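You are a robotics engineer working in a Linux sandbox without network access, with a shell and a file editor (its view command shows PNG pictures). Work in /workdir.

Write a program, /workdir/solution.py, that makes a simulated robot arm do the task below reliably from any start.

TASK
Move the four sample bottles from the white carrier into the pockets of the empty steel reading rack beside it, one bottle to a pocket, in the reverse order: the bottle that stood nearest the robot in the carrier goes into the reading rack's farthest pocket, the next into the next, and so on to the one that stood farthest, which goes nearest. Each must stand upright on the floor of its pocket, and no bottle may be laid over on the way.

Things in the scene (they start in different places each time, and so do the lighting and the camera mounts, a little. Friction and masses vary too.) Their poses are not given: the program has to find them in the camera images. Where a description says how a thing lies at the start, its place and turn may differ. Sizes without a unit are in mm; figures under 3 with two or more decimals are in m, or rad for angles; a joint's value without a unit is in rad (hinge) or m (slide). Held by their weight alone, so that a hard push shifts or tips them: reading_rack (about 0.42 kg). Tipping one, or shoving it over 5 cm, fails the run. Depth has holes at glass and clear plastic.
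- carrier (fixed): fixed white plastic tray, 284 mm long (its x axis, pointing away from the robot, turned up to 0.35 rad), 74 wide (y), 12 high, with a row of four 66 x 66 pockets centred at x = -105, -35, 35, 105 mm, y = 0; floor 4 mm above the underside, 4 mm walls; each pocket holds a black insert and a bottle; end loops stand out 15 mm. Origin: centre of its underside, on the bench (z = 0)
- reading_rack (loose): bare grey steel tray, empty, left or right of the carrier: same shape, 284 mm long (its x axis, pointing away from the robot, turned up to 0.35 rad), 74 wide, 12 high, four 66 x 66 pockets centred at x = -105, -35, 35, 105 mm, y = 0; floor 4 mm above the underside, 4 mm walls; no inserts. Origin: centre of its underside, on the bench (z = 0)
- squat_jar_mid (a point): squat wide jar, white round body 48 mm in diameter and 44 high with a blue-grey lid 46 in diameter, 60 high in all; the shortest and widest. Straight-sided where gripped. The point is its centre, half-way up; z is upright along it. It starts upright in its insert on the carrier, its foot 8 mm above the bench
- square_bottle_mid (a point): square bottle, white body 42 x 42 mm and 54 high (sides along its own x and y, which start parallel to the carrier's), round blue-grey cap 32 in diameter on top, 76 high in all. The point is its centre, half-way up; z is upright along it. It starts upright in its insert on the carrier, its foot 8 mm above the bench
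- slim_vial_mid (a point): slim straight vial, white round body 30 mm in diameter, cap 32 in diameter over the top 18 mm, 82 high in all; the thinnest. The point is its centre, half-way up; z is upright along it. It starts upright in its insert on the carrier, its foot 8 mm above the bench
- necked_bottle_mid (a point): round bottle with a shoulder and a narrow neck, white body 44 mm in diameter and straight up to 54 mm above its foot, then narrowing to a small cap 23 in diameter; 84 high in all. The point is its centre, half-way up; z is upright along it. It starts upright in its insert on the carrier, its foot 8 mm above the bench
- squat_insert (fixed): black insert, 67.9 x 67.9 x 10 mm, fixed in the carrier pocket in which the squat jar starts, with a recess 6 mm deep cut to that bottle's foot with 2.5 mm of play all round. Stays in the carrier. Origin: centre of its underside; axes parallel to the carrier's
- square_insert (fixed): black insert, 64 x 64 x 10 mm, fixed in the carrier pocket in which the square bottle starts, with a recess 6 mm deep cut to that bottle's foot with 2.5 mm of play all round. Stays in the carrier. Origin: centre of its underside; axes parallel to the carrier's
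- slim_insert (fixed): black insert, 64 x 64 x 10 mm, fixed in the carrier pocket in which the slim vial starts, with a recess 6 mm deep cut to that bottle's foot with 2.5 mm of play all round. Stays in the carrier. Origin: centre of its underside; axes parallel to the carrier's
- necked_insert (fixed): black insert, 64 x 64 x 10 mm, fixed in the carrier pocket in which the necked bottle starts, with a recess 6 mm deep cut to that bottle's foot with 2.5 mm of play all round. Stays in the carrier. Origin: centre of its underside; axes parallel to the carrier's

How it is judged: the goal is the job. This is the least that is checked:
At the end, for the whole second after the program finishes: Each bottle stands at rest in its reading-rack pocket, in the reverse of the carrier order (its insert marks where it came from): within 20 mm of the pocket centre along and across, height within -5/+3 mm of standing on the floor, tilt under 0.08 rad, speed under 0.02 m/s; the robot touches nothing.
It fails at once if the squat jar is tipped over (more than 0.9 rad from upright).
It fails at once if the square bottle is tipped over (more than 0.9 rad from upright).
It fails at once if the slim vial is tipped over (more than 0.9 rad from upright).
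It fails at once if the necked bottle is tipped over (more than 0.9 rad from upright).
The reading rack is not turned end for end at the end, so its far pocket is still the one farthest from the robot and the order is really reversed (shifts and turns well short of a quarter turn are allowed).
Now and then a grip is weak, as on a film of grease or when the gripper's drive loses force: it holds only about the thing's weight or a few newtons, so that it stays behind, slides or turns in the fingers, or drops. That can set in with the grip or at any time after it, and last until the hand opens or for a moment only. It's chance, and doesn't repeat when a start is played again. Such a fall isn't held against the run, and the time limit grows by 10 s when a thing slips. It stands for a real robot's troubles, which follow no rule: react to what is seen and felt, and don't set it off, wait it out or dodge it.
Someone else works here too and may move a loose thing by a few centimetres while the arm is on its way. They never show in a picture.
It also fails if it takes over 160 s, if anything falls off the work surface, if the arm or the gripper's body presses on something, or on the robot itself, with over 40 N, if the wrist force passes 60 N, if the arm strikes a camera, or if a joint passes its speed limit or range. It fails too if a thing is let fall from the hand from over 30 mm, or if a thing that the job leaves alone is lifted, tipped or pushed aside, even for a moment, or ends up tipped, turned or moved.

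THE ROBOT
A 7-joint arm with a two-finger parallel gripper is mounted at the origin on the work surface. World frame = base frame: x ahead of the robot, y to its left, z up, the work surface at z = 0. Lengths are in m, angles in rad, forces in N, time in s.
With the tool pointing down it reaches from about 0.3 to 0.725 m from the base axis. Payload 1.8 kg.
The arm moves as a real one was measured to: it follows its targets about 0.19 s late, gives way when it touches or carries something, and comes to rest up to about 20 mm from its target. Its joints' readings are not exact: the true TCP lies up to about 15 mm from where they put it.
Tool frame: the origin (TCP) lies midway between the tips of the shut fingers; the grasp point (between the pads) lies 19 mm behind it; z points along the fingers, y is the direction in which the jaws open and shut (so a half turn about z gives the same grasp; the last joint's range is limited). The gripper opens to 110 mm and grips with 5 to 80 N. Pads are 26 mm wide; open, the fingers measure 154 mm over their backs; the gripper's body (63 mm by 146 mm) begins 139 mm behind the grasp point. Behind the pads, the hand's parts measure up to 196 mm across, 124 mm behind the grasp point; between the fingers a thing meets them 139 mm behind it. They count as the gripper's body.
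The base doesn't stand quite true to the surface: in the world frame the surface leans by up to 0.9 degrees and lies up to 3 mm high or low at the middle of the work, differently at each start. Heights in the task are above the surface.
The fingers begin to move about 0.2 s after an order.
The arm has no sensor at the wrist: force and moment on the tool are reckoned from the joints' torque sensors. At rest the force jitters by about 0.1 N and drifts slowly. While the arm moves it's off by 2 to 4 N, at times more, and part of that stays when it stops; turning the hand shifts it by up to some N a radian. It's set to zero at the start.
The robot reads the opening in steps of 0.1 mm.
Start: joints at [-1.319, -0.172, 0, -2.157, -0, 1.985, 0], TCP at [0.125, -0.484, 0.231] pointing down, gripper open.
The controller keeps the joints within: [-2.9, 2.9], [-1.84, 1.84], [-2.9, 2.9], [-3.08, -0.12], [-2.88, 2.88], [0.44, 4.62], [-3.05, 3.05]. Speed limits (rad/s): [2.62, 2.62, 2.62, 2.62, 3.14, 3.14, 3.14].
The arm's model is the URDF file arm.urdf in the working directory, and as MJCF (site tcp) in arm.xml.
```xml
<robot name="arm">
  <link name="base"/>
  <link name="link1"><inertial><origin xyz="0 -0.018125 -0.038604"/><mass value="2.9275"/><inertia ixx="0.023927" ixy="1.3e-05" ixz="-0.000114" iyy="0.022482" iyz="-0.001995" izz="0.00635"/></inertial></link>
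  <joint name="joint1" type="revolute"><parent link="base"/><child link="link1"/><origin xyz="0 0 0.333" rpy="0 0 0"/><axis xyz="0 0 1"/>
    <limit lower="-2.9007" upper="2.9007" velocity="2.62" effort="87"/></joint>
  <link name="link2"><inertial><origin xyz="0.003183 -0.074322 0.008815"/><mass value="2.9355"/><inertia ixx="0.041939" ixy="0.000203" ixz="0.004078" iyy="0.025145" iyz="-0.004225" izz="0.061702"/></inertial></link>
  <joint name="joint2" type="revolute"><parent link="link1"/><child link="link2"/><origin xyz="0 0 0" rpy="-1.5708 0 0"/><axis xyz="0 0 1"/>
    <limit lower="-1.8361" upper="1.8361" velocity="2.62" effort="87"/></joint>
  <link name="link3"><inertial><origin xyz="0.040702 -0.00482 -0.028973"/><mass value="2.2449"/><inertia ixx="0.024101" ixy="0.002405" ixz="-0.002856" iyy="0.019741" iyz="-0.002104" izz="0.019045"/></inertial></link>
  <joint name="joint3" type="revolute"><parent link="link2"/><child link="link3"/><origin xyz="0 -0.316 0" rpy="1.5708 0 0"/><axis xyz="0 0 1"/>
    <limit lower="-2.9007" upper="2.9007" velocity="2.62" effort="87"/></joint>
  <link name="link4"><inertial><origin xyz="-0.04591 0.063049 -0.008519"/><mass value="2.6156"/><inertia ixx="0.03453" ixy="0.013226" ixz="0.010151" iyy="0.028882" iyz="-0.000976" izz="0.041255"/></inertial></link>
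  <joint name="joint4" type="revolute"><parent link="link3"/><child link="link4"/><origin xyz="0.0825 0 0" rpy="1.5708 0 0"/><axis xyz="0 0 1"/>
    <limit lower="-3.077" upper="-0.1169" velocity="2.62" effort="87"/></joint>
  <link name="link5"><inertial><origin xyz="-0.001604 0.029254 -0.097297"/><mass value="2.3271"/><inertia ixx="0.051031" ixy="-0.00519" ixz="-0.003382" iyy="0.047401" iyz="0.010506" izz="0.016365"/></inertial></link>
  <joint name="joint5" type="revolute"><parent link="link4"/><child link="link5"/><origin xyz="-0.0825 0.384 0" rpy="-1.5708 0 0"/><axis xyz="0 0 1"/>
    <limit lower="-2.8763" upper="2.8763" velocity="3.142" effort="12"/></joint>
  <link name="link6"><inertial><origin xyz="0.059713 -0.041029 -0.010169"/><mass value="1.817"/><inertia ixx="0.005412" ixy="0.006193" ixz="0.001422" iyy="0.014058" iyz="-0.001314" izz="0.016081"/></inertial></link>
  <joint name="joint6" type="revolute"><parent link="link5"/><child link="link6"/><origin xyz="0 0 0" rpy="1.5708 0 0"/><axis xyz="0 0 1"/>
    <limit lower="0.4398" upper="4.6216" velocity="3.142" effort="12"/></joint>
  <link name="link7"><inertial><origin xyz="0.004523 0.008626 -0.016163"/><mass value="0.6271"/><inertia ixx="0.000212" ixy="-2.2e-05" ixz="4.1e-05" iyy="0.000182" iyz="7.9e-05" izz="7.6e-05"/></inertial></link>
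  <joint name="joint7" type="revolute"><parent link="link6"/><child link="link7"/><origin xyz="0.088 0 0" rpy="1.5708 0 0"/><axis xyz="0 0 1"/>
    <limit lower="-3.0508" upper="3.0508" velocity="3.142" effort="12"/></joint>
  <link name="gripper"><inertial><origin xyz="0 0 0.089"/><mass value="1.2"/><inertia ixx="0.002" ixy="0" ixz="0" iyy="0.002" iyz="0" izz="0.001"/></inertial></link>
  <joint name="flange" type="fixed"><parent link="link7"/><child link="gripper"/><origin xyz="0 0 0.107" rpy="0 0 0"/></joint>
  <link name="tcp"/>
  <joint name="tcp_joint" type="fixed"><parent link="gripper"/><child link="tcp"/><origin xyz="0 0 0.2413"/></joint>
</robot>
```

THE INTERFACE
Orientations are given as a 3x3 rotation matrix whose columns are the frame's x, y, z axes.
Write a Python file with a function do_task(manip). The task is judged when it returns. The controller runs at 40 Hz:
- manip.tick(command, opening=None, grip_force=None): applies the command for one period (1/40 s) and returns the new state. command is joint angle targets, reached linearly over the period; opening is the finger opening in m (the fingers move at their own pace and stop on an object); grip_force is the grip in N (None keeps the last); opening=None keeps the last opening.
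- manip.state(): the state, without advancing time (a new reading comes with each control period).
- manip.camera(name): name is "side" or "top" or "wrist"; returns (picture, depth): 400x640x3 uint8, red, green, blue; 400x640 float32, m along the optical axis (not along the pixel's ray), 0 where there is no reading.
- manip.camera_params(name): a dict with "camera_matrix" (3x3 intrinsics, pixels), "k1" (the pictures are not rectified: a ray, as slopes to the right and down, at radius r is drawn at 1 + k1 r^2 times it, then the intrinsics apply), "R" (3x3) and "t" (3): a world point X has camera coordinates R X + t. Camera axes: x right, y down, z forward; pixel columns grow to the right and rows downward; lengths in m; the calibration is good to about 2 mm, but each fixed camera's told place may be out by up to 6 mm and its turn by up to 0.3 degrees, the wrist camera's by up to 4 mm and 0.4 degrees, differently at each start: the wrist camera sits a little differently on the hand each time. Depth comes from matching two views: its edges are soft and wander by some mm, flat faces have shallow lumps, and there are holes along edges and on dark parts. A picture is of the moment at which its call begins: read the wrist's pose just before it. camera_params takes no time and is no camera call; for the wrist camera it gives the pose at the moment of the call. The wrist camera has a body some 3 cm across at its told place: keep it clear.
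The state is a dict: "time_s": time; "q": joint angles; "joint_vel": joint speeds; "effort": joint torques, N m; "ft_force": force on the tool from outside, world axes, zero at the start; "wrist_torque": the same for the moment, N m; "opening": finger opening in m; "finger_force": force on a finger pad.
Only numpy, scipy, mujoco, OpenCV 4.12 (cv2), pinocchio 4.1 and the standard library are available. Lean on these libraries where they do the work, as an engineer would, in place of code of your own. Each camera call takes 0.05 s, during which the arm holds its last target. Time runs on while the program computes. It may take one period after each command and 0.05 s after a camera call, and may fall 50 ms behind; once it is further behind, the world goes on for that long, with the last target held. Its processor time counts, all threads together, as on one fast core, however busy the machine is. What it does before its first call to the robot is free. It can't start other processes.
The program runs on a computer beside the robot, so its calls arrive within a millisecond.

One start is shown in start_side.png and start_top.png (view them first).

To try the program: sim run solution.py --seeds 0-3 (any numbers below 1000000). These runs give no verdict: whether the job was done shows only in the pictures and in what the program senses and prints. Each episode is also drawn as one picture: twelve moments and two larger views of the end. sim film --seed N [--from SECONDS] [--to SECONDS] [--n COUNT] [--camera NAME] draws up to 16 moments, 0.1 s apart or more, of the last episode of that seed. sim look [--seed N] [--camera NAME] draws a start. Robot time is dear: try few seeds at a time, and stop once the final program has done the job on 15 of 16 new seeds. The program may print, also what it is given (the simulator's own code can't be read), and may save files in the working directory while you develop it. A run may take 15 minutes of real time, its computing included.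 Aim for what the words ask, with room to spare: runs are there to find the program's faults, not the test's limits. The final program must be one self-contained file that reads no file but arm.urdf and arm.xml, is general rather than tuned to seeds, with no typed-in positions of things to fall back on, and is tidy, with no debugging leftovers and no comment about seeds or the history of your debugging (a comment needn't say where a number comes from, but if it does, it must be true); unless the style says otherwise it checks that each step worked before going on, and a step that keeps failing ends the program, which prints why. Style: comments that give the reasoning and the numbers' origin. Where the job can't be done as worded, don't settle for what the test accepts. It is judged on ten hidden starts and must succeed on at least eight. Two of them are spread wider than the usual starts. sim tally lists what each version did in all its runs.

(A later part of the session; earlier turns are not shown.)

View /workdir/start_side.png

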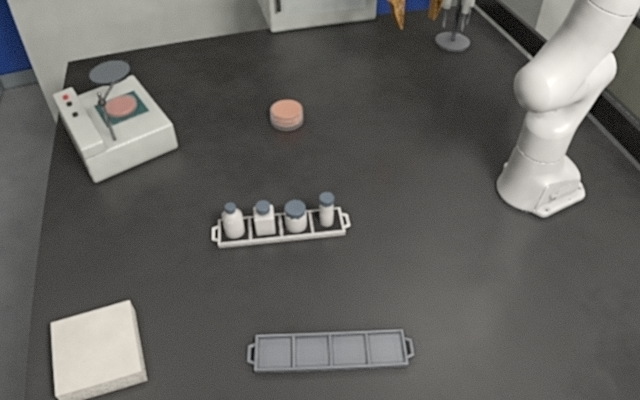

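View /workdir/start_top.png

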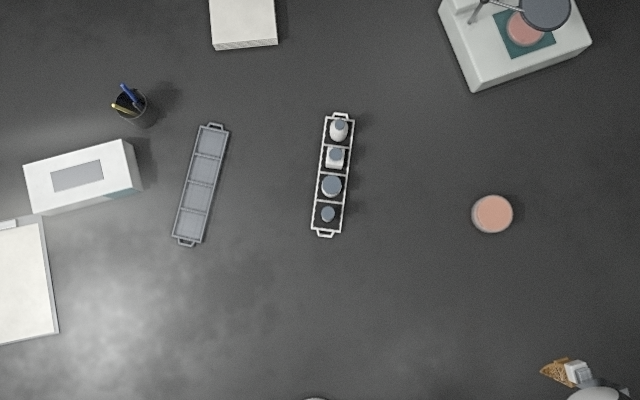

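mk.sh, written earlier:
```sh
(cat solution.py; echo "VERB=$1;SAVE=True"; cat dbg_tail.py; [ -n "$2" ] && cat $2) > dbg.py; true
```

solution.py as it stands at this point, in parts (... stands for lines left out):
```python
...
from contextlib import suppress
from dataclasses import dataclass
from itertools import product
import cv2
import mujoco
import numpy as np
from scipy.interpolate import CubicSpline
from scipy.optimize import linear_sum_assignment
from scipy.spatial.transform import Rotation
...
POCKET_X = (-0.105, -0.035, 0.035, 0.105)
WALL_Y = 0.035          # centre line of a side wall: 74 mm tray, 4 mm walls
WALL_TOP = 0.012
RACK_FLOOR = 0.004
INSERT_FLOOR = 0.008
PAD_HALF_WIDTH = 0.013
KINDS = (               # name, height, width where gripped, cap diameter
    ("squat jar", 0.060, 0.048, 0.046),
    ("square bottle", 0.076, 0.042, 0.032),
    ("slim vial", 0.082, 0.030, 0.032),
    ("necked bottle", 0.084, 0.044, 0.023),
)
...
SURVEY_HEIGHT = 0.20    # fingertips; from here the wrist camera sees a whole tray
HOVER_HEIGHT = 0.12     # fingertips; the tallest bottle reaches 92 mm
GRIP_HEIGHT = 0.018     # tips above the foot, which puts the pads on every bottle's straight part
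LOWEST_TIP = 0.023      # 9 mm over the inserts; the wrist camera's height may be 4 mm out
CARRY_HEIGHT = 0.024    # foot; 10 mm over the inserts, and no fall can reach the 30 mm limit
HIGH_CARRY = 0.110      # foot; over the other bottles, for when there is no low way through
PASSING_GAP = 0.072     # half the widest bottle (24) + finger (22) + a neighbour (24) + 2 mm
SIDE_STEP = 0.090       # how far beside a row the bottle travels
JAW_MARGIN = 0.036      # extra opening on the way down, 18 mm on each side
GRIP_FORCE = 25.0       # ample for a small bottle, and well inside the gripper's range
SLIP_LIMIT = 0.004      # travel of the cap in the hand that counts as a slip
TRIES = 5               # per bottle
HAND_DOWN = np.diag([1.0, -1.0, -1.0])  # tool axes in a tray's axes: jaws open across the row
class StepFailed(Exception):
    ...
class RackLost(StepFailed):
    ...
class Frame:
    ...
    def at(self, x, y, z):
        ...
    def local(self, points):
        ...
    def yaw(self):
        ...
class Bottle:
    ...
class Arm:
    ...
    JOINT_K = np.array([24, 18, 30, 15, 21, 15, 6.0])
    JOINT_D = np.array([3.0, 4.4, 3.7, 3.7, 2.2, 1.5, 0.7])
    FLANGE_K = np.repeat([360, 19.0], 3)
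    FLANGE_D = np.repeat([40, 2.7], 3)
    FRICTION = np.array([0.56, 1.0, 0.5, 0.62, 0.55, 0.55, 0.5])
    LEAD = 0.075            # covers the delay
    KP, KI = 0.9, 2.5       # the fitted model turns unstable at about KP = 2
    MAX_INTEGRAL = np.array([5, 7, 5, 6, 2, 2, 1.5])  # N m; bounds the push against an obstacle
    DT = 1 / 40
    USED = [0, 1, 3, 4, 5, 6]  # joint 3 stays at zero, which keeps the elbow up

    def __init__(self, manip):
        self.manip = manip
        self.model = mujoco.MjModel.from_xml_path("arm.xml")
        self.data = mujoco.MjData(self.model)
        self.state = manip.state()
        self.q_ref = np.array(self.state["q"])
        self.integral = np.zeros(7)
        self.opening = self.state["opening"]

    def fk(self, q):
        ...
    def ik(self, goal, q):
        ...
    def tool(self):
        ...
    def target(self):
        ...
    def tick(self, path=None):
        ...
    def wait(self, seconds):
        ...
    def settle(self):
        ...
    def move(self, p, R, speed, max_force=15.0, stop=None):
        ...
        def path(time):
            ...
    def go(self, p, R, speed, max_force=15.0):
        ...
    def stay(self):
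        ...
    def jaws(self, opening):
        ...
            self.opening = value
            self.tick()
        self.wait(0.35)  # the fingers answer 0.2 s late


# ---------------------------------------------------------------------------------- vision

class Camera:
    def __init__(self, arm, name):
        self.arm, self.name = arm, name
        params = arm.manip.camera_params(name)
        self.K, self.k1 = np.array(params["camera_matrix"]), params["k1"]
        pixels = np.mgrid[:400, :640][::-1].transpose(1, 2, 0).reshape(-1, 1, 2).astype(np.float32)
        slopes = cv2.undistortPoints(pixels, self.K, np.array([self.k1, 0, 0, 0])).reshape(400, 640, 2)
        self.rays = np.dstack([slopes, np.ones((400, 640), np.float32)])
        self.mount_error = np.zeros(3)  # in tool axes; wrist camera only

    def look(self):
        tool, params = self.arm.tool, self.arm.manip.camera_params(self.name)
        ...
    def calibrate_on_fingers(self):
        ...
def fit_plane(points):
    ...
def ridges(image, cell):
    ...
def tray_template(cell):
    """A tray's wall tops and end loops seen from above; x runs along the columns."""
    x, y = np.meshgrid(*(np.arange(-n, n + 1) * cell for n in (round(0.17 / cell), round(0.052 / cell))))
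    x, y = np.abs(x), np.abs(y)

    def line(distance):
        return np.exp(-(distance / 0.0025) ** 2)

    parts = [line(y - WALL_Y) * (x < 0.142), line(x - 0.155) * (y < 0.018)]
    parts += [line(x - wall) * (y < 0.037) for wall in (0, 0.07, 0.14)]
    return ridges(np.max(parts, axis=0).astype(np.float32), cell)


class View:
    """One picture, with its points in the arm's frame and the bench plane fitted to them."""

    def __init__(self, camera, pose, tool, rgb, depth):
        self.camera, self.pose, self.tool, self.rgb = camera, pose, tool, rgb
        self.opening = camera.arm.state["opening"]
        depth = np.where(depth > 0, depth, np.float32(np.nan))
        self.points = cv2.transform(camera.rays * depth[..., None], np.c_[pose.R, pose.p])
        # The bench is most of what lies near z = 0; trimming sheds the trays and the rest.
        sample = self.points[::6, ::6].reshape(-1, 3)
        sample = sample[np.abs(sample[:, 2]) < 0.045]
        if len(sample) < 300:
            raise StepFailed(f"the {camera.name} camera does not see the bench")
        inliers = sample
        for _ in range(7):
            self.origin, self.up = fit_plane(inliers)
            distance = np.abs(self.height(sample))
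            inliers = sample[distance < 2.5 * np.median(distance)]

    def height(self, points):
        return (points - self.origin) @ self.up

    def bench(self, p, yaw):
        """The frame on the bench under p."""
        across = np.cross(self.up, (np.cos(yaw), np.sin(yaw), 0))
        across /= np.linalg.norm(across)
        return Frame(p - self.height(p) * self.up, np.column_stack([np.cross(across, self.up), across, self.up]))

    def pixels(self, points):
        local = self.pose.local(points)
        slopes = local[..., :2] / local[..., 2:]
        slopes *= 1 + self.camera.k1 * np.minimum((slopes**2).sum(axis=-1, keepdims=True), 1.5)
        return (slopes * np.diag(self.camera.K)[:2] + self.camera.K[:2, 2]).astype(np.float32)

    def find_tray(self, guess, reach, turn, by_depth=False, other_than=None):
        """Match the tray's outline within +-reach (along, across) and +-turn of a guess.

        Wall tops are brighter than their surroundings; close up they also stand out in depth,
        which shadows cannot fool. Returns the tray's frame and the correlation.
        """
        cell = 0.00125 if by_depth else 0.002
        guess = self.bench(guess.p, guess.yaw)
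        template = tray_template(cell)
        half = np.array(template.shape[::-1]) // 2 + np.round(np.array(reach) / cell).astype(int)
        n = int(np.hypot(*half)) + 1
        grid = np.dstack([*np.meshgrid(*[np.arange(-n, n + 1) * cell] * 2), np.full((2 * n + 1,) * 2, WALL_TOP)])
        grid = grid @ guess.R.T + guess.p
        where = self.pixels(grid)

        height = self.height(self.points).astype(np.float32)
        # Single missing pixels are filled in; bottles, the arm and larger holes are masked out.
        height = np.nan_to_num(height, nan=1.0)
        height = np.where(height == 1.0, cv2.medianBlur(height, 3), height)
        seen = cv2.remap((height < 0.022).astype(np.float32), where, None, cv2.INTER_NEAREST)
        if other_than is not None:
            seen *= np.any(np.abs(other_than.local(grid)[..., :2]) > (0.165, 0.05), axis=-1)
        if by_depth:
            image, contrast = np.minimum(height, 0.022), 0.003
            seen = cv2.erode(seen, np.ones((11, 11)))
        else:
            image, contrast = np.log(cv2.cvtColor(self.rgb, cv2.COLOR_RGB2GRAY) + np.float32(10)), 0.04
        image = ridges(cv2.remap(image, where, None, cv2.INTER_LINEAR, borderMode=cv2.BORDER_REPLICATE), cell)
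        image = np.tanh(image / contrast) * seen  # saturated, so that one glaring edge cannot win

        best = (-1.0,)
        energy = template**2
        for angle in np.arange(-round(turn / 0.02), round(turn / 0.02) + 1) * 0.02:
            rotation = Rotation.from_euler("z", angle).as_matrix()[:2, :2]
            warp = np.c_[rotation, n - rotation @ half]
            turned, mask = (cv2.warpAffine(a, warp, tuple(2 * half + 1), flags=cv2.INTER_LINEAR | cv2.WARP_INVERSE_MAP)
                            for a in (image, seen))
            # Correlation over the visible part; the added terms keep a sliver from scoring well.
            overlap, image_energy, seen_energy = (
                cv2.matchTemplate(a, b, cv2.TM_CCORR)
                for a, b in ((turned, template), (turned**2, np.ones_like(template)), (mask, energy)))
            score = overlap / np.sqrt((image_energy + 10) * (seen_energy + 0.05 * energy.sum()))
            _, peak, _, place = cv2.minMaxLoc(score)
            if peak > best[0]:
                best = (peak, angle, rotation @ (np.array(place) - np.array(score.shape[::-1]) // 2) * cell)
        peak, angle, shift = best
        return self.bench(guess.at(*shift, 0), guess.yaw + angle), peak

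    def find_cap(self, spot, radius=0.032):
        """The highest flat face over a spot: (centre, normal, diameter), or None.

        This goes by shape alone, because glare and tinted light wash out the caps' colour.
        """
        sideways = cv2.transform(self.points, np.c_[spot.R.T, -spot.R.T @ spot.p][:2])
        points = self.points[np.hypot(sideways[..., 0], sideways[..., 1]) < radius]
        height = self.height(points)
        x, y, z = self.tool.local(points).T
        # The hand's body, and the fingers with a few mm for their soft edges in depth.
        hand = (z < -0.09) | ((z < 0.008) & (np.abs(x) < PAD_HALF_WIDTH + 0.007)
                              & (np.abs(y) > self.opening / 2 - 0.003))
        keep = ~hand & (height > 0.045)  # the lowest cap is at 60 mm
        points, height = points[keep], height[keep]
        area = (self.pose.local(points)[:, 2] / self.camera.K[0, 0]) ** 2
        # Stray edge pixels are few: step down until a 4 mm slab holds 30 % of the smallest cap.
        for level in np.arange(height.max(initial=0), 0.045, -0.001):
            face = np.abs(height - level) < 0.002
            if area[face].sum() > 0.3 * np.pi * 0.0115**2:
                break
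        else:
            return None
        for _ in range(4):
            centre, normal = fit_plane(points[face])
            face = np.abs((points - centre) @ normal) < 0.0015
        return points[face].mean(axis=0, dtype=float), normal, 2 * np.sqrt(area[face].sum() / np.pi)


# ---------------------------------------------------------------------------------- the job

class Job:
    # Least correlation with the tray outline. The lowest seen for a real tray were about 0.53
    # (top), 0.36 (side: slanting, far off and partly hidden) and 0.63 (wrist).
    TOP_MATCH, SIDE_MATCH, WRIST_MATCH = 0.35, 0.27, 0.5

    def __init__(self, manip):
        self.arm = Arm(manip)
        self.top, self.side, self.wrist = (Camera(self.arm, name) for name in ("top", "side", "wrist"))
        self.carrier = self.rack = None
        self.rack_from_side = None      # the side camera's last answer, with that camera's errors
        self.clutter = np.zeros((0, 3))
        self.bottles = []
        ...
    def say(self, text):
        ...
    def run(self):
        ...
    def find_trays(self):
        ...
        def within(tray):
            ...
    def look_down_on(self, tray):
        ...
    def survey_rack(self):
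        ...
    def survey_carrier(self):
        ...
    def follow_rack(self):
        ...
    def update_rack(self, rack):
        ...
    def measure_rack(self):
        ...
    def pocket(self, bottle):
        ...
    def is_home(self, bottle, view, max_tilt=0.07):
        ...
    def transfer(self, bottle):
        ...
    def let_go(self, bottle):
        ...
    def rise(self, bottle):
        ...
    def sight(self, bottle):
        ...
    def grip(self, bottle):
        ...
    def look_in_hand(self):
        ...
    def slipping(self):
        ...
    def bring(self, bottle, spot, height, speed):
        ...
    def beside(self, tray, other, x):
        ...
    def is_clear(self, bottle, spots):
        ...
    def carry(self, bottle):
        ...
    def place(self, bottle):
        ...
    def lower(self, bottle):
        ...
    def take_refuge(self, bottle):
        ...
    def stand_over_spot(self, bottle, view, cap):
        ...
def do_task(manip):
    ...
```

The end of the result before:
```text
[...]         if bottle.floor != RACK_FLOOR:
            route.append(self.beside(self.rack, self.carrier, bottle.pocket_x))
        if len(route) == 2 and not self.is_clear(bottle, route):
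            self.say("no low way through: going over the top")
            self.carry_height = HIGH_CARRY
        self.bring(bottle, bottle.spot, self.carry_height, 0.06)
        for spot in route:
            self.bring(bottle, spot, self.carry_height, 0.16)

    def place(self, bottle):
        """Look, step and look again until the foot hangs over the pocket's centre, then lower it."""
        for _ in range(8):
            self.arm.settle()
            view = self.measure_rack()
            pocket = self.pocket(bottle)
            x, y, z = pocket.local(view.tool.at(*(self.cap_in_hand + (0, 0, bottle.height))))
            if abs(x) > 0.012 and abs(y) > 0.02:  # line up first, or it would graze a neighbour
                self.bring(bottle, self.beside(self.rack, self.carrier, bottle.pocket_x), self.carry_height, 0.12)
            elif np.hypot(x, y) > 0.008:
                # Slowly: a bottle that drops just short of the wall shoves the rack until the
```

```bash
cd /workdir; python3 - <<'E'
s=open('solution.py').read()
def rep(a,b):
    global s
    assert s.count(a)==1,a
    s=s.replace(a,b)
rep('''            # Correlation over the visible part; the added terms keep a sliver from scoring well.
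''','''            # Correlation over the visible part. The floors keep a blank patch, or a sliver of
            # clutter that happens to look like a bit of wall, from scoring well.
''')
rep("(seen_energy + 0.05 * energy.sum()))","np.maximum(seen_energy, least_seen))")
rep('''        energy = template**2
''','''        energy = template**2
        least_seen = Camera.TRAY_SHARE[self.camera.name] * energy.sum()
''')
rep('''class Camera:
''','''class Camera:
    # How much of a tray each camera should have in sight: the top one looks while the arm is
    # away, the side one looks past the arm, the wrist one may see little more than one pocket.
    TRAY_SHARE = {"top": 0.9, "side": 0.5, "wrist": 0.2}

''')
rep('''            turned, mask = (cv2.warpAffine(a, warp, tuple(2 * half + 1), flags=cv2.INTER_LINEAR | cv2.WARP_INVERSE_MAP)
                            for a in (image, seen))''','''            turned, mask = (
                cv2.warpAffine(a, warp, tuple(2 * half + 1), flags=cv2.INTER_LINEAR | cv2.WARP_INVERSE_MAP)
                for a in (image, seen))''')
open('solution.py','w').write(s)
E
cp solution.py det.py; cat >> det.py <<'E'
def do_task(m):
    j=Job(m);v=j.top.look();mid=Frame(np.array([.52,0,0]),np.eye(3))
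    a,s=v.find_tray(mid,(.3,.5),.6);b,t=v.find_tray(mid,(.3,.5),.6,other_than=a)
    v.points[np.all(abs(b.local(v.points)[...,:2])<(.17,.06),-1)]=np.nan
    c,u=v.find_tray(mid,(.3,.5),.6,other_than=a)
    print('RES',round(s,2),round(t,2),'clutter',round(u,2),a.p[:2].round(2),b.p[:2].round(2),c.p[:2].round(2))
E
sim run det.py --seeds 26-35 | grep -E "RES|rror"; sim run det.py --seeds 15 | grep RES;  sh mk.sh 1; sim run dbg.py --seeds 32,10
```

```text
    RES 0.73 0.59 clutter 0.21 [0.54 0.22] [ 0.55 -0.06] [ 0.93 -0.32]
    RES 0.75 0.59 clutter 0.25 [ 0.55 -0.09] [0.54 0.18] [ 0.93 -0.33]
    RES 0.67 0.64 clutter 0.25 [0.48 0.26] [ 0.45 -0.1 ] [0.5  0.24]
    RES 0.71 0.65 clutter 0.21 [0.54 0.07] [ 0.55 -0.28] [ 0.94 -0.32]
    RES 0.65 0.53 clutter 0.24 [0.5  0.22] [ 0.52 -0.05] [ 0.9  -0.33]
    RES 0.7 0.63 clutter 0.21 [ 0.55 -0.15] [0.56 0.17] [ 0.93 -0.33]
    RES 0.69 0.55 clutter 0.31 [ 0.47 -0.22] [0.45 0.06] [ 0.96 -0.37]
    RES 0.66 0.58 clutter 0.24 [ 0.55 -0.15] [0.54 0.18] [ 0.93 -0.32]
    RES 0.74 0.64 clutter 0.22 [0.55 0.13] [ 0.57 -0.19] [ 0.92 -0.34]
    RES 0.71 0.6 clutter 0.24 [ 0.55 -0.13] [0.56 0.22] [ 0.89 -0.33]
    RES 0.71 0.5 clutter 0.21 [0.5  0.16] [ 0.5  -0.21] [0.64 0.45]
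seed 32: ran (74.83 s, 3.16 s of it while the program computed)
  peaks (forces smoothed over 0.04 s; joint_speed as a share of its limit): {'wrist_N': 6.97, 'joint_speed': 0.46}
  printed:
       6.0 s  carrier, near to far: square bottle, necked bottle, squat jar, slim vial
      23.6 s  the slim vial is in its pocket
      40.1 s  the squat jar is in its pocket
      55.0 s  the necked bottle is in its pocket
      71.6 s  the square bottle is in its pocket
      73.1 s  all four bottles stand in the rack, in reverse order
    min scores {('wrist', False): 0.68, ('side', False): 0.46, ('wrist', True): 0.78, ('top', False): 0.55}
seed 10: ran (76.16 s, 3.18 s of it while the program computed)
  peaks (forces smoothed over 0.04 s; joint_speed as a share of its limit): {'wrist_N': 4.57, 'joint_speed': 0.4}
  printed:
       5.5 s  carrier, near to far: necked bottle, square bottle, squat jar, slim vial
      22.8 s  the slim vial is in its pocket
      38.6 s  the squat jar is in its pocket
      55.2 s  the square bottle is in its pocket
      72.8 s  the necked bottle is in its pocket
      74.5 s  all four bottles stand in the rack, in reverse order
    min scores {('wrist', True): 0.71, ('top', False): 0.64, ('wrist', False): 0.72, ('side', False): 0.39}
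seed 10 drawn, picture: /workdir/pics/film_55_10.png
seed 32 drawn, picture: /workdir/pics/film_55_32.png
2 run
```

```bash
cd /workdir; python3 - <<'E'
s=open('solution.py').read()
a=s.index("    # Least correlation");b=s.index("    def __init__(self, manip):\n        self.arm = Arm")
s=s[:a]+'''    # Least correlation with the tray outline. Real trays were measured at 0.5 or more from the
    # top (clutter at up to 0.31), 0.36 or more from the side and 0.6 or more from the wrist.
    TOP_MATCH, SIDE_MATCH, WRIST_MATCH = 0.37, 0.27, 0.5

'''+s[b:]
open('solution.py','w').write(s)
E
sim run solution.py --seeds 100-103; sim run solution.py --seeds 104-107
```

```text
seed 100: ran (77.04 s, 3.29 s of it while the program computed)
  peaks (forces smoothed over 0.04 s; joint_speed as a share of its limit): {'wrist_N': 4.74, 'joint_speed': 0.38}
  printed:
       6.3 s  carrier, near to far: slim vial, squat jar, square bottle, necked bottle
      23.1 s  the necked bottle is in its pocket
      39.0 s  the square bottle is in its pocket
      55.8 s  the squat jar is in its pocket
      73.7 s  the slim vial is in its pocket
      75.4 s  all four bottles stand in the rack, in reverse order
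seed 101: ran (75.83 s, 3.1 s of it while the program computed)
  peaks (forces smoothed over 0.04 s; joint_speed as a share of its limit): {'wrist_N': 5.14, 'joint_speed': 0.34}
  printed:
       7.6 s  carrier, near to far: necked bottle, square bottle, slim vial, squat jar
      24.3 s  the squat jar is in its pocket
      40.5 s  the slim vial is in its pocket
      56.0 s  the square bottle is in its pocket
      72.5 s  the necked bottle is in its pocket
      74.2 s  all four bottles stand in the rack, in reverse order
seed 102: ran (85.8 s, 3.32 s of it while the program computed)
  peaks (forces smoothed over 0.04 s; joint_speed as a share of its limit): {'wrist_N': 3.26, 'joint_speed': 0.39}; upsets: ['reading_rack was moved 26 mm at 2.8 s']
  printed:
       5.4 s  carrier, near to far: squat jar, square bottle, necked bottle, slim vial
      11.1 s  slim vial: the grip is weak
      28.0 s  the slim vial is in its pocket
      43.8 s  the necked bottle is in its pocket
      49.0 s  square bottle: the grip is weak
      64.9 s  the square bottle is in its pocket
      82.4 s  the squat jar is in its pocket
      84.1 s  all four bottles stand in the rack, in reverse order
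seed 103: ran (77.72 s, 3.04 s of it while the program computed)
  peaks (forces smoothed over 0.04 s; joint_speed as a share of its limit): {'wrist_N': 5.37, 'joint_speed': 0.44}; upsets: ['reading_rack was moved 18 mm at 3.4 s']
  printed:
       6.2 s  carrier, near to far: squat jar, necked bottle, square bottle, slim vial
      23.4 s  the slim vial is in its pocket
      40.3 s  the square bottle is in its pocket
      56.4 s  the necked bottle is in its pocket
      74.5 s  the squat jar is in its pocket
      76.1 s  all four bottles stand in the rack, in reverse order
seed 100 drawn, picture: /workdir/pics/film_59_100.png
seed 101 drawn, picture: /workdir/pics/film_59_101.png
seed 102 drawn, picture: /workdir/pics/film_59_102.png
seed 103 drawn, picture: /workdir/pics/film_59_103.png
4 run
seed 104: ran (77.86 s, 3.16 s of it while the program computed)
  peaks (forces smoothed over 0.04 s; joint_speed as a share of its limit): {'wrist_N': 5.55, 'joint_speed': 0.44}
  printed:
       5.5 s  carrier, near to far: square bottle, squat jar, slim vial, necked bottle
      23.3 s  the necked bottle is in its pocket
      40.4 s  the slim vial is in its pocket
      56.8 s  the squat jar is in its pocket
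      74.8 s  the square bottle is in its pocket
      76.2 s  all four bottles stand in the rack, in reverse order
seed 105: ran (77.14 s, 3.34 s of it while the program computed)
  peaks (forces smoothed over 0.04 s; joint_speed as a share of its limit): {'wrist_N': 5.59, 'joint_speed': 0.44}; upsets: ['reading_rack was moved 29 mm at 3.0 s']
  printed:
       5.5 s  carrier, near to far: necked bottle, squat jar, slim vial, square bottle
      22.9 s  the square bottle is in its pocket
      39.4 s  the slim vial is in its pocket
      56.4 s  the squat jar is in its pocket
      73.9 s  the necked bottle is in its pocket
      75.5 s  all four bottles stand in the rack, in reverse order
seed 106: ran (76.21 s, 3.13 s of it while the program computed)
  peaks (forces smoothed over 0.04 s; joint_speed as a share of its limit): {'wrist_N': 5.22, 'joint_speed': 0.46}
  printed:
       6.4 s  carrier, near to far: square bottle, squat jar, necked bottle, slim vial
      23.9 s  the slim vial is in its pocket
      40.9 s  the necked bottle is in its pocket
      56.2 s  the squat jar is in its pocket
      73.1 s  the square bottle is in its pocket
      74.6 s  all four bottles stand in the rack, in reverse order
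seed 107: ran (95.51 s, 3.31 s of it while the program computed)
  peaks (forces smoothed over 0.04 s; joint_speed as a share of its limit): {'wrist_N': 4.46, 'joint_speed': 0.39}
  printed:
       5.9 s  carrier, near to far: slim vial, necked bottle, square bottle, squat jar
      23.6 s  the squat jar is in its pocket
      29.4 s  square bottle: the grip is weak
      35.7 s  square bottle: it slipped or caught on something
      42.9 s  square bottle: the grip is weak
      60.1 s  the square bottle is in its pocket
      75.9 s  the necked bottle is in its pocket
      92.2 s  the slim vial is in its pocket
      93.9 s  all four bottles stand in the rack, in reverse order
seed 104 drawn, picture: /workdir/pics/film_63_104.png
seed 105 drawn, picture: /workdir/pics/film_63_105.png
seed 106 drawn, picture: /workdir/pics/film_63_106.png
seed 107 drawn, picture: /workdir/pics/film_63_107.png
4 run
```

```bash
cd /workdir; python3 - <<'E'
import pickle,glob,numpy as np,cv2
for f in sorted(glob.glob('d/r_*')):
    L=pickle.load(open(f,'rb'));T=L['ticks'];o=[]
    for k in range(1,len(T)-9):
        if T[k][2]==0 and T[k-1][2]>0:
            ff=[round(T[k+j][1]['finger_force'],1) for j in (-8,0,7)]
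            if min(ff)<24:o.append((round(T[k][1]['time_s'],1),round(T[k][1]['opening']*1e3,1),ff))
    if o:print(round(T[-1][1]['time_s']),o)
ims=[]
for s in range(100,108):
    im=cv2.imread(glob.glob(f'pics/film_*_{s}.png')[0]);a=cv2.resize(im[:225,:300][50:200,60:240],(300,250));b=cv2.resize(im[675:,180:450],(150,250))
    c=cv2.resize(im[450:675,900:][50:200,60:240],(300,250));ims.append(np.hstack([a,c,b]))
cv2.imwrite('m.png',np.vstack([np.hstack(ims[i:i+2]) for i in range(0,8,2)]))
E
sim film --seed 107 --from 28 --to 43 --n 16 --camera wrist
```

View /workdir/m.png

```text
76 [(25.5, 41.0, [25.0, 19.6, 19.6]), (40.6, 29.1, [25.0, 5.8, 5.7])]
84 [(63.6, 45.2, [25.0, 19.3, 19.3])]
90 [(75.5, 46.2, [25.0, 7.6, 7.6])]
101 [(33.0, 28.7, [25.0, 9.1, 9.1])]
120 [(28.1, 45.3, [25.0, 25.0, 12.8]), (66.0, 42.5, [25.0, 7.3, 7.2])]
116 [(48.0, 42.2, [25.0, 8.9, 8.9]), (82.8, 45.0, [25.0, 22.7, 22.7])]
picture: /workdir/pics/part_1_107.png
```

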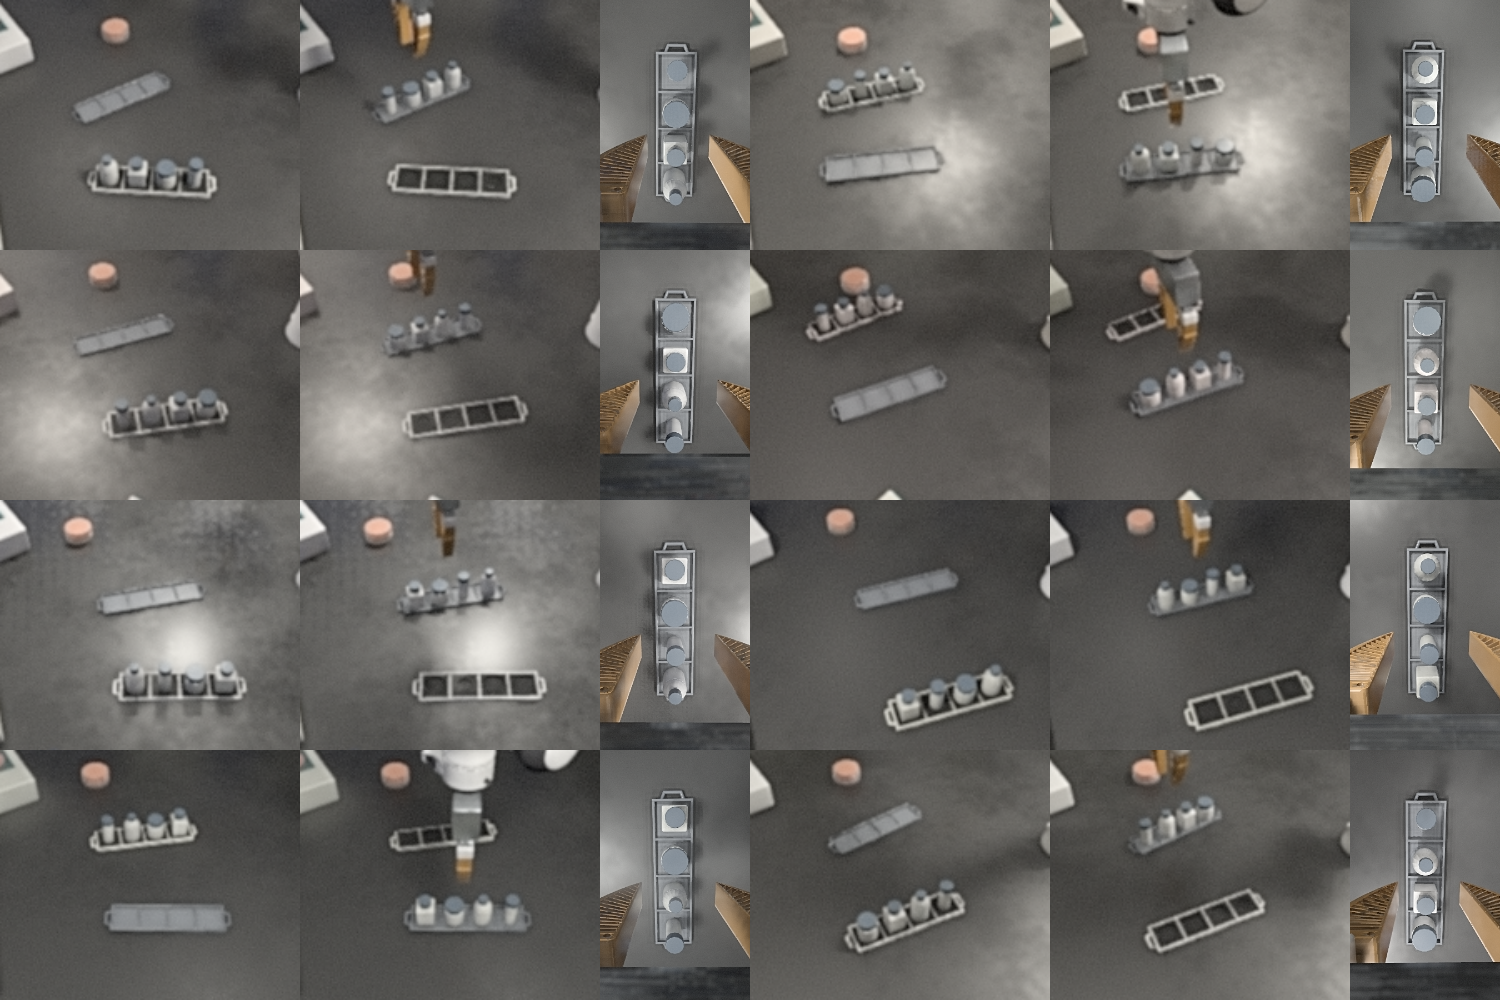

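```bash
cd /workdir; (sim run solution.py --seeds 108-111; sim run solution.py --seeds 112-115) | grep -v "is in its pocket"; python3 - <<'E'
import glob,numpy as np,cv2
ims=[]
for s in range(108,116):
    im=cv2.imread(glob.glob(f'pics/film_*_{s}.png')[0]);a=cv2.resize(im[:225,:300][50:200,60:240],(300,250));b=cv2.resize(im[675:,180:450],(150,250))
    c=cv2.resize(im[450:675,900:][50:200,60:240],(300,250));ims.append(np.hstack([a,c,b]))
cv2.imwrite('m.png',np.vstack([np.hstack(ims[i:i+2]) for i in range(0,8,2)]))
E
sim tally solution.py | tail -20
```

View /workdir/m.png

```text
seed 108: ran (81.71 s, 3.23 s of it while the program computed)
  peaks (forces smoothed over 0.04 s; joint_speed as a share of its limit): {'wrist_N': 4.39, 'joint_speed': 0.38}; upsets: ['reading_rack was moved 27 mm at 2.9 s']
  printed:
       5.7 s  carrier, near to far: squat jar, necked bottle, slim vial, square bottle
      45.1 s  necked bottle: the grip is weak
      80.0 s  all four bottles stand in the rack, in reverse order
seed 109: ran (79.76 s, 3.21 s of it while the program computed)
  peaks (forces smoothed over 0.04 s; joint_speed as a share of its limit): {'wrist_N': 5.29, 'joint_speed': 0.33}
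  printed:
       8.7 s  carrier, near to far: slim vial, square bottle, squat jar, necked bottle
      78.1 s  all four bottles stand in the rack, in reverse order
seed 110: ran (77.85 s, 3.2 s of it while the program computed)
  peaks (forces smoothed over 0.04 s; joint_speed as a share of its limit): {'wrist_N': 4.41, 'joint_speed': 0.35}
  printed:
       8.7 s  carrier, near to far: squat jar, square bottle, slim vial, necked bottle
      76.2 s  all four bottles stand in the rack, in reverse order
seed 111: ran (76.26 s, 3.23 s of it while the program computed)
  peaks (forces smoothed over 0.04 s; joint_speed as a share of its limit): {'wrist_N': 4.44, 'joint_speed': 0.41}
  printed:
       6.1 s  carrier, near to far: slim vial, square bottle, necked bottle, squat jar
      74.6 s  all four bottles stand in the rack, in reverse order
seed 108 drawn, picture: /workdir/pics/film_67_108.png
seed 109 drawn, picture: /workdir/pics/film_67_109.png
seed 110 drawn, picture: /workdir/pics/film_67_110.png
seed 111 drawn, picture: /workdir/pics/film_67_111.png
4 run
seed 112: ran (83.08 s, 3.38 s of it while the program computed)
  peaks (forces smoothed over 0.04 s; joint_speed as a share of its limit): {'wrist_N': 4.61, 'joint_speed': 0.32}
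  printed:
       6.2 s  carrier, near to far: slim vial, necked bottle, squat jar, square bottle
      10.2 s  square bottle: the grip is weak
      81.4 s  all four bottles stand in the rack, in reverse order
seed 113: ran (74.9 s, 3.17 s of it while the program computed)
  peaks (forces smoothed over 0.04 s; joint_speed as a share of its limit): {'wrist_N': 5.14, 'joint_speed': 0.34}
  printed:
       5.4 s  carrier, near to far: square bottle, slim vial, necked bottle, squat jar
      73.2 s  all four bottles stand in the rack, in reverse order
seed 114: ran (75.17 s, 3.19 s of it while the program computed)
  peaks (forces smoothed over 0.04 s; joint_speed as a share of its limit): {'wrist_N': 5.02, 'joint_speed': 0.37}
  printed:
       7.1 s  carrier, near to far: slim vial, square bottle, necked bottle, squat jar
      73.5 s  all four bottles stand in the rack, in reverse order
seed 115: ran (79.74 s, 3.32 s of it while the program computed)
  peaks (forces smoothed over 0.04 s; joint_speed as a share of its limit): {'wrist_N': 4.65, 'joint_speed': 0.46}
  printed:
       6.8 s  carrier, near to far: necked bottle, square bottle, squat jar, slim vial
      78.1 s  all four bottles stand in the rack, in reverse order
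seed 112 drawn, picture: /workdir/pics/film_71_112.png
seed 113 drawn, picture: /workdir/pics/film_71_113.png
seed 114 drawn, picture: /workdir/pics/film_71_114.png
seed 115 drawn, picture: /workdir/pics/film_71_115.png
4 run
version 1, p0.py: 5 runs, on seeds 1-5; peak wrist force 0 N, highest fall 0 mm, largest shift of a thing to be left alone 0 mm
version 2, p1.py: 1 runs, on seeds 1; peak wrist force 1 N, highest fall 0 mm, largest shift of a thing to be left alone 0 mm
version 3, dbg.py: 1 runs, on seeds 1; peak wrist force 5 N, highest fall 0 mm, largest shift of a thing to be left alone 0 mm
version 4, dbg.py: 4 runs, on seeds 2-5; peak wrist force 5 N, highest fall 0 mm, largest shift of a thing to be left alone 0 mm
version 5, stress.py: 4 runs, on seeds 6-9; peak wrist force 13 N, highest fall 14 mm, largest shift of a thing to be left alone 0 mm
version 6, stress.py: 3 runs, on seeds 10-12; peak wrist force 8 N, highest fall 5 mm, largest shift of a thing to be left alone 0 mm
version 7, high.py: 1 runs, on seeds 13; peak wrist force 5 N, highest fall 0 mm, largest shift of a thing to be left alone 0 mm
version 8, stress.py: 3 runs, on seeds 14-16; peak wrist force 7 N, highest fall 6 mm, largest shift of a thing to be left alone 0 mm
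version 9, det.py: 20 runs, on seeds 20-39; peak wrist force 0 N, highest fall 0 mm, largest shift of a thing to be left alone 0 mm
version 10, det.py: 11 runs, on seeds 15,26-35; peak wrist force 0 N, highest fall 0 mm, largest shift of a thing to be left alone 0 mm
version 11, dbg.py: 2 runs, on seeds 10,32; peak wrist force 7 N, highest fall 0 mm, largest shift of a thing to be left alone 0 mm
version 12, solution.py as it stands: 16 runs, on seeds 100-115; peak wrist force 6 N, highest fall 0 mm, largest shift of a thing to be left alone 0 mm
```

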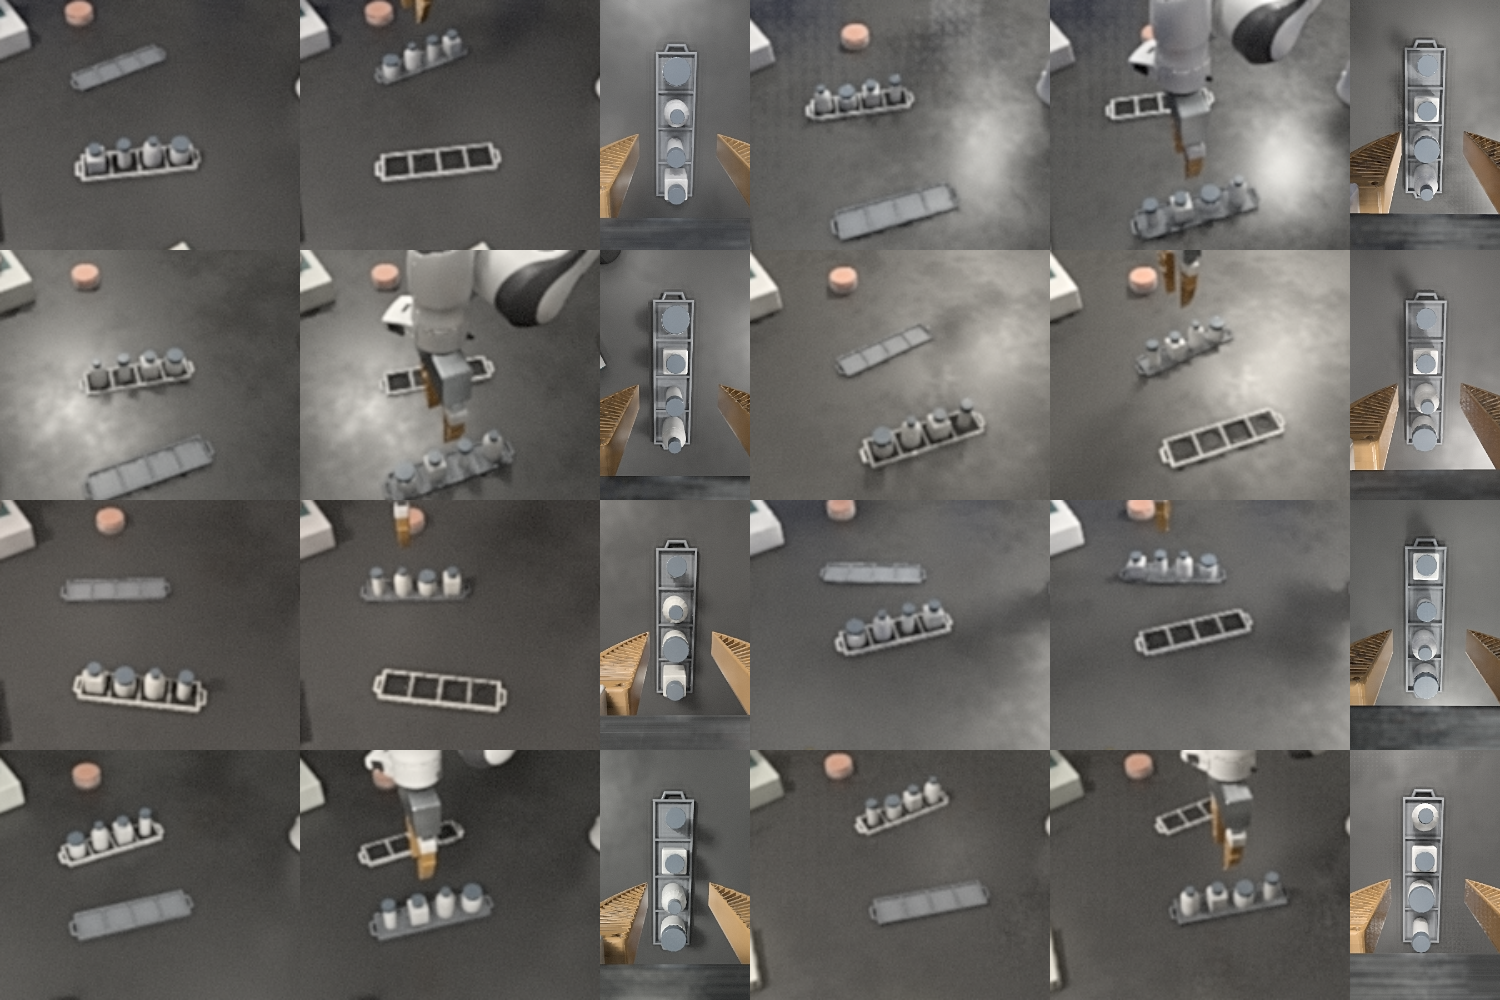

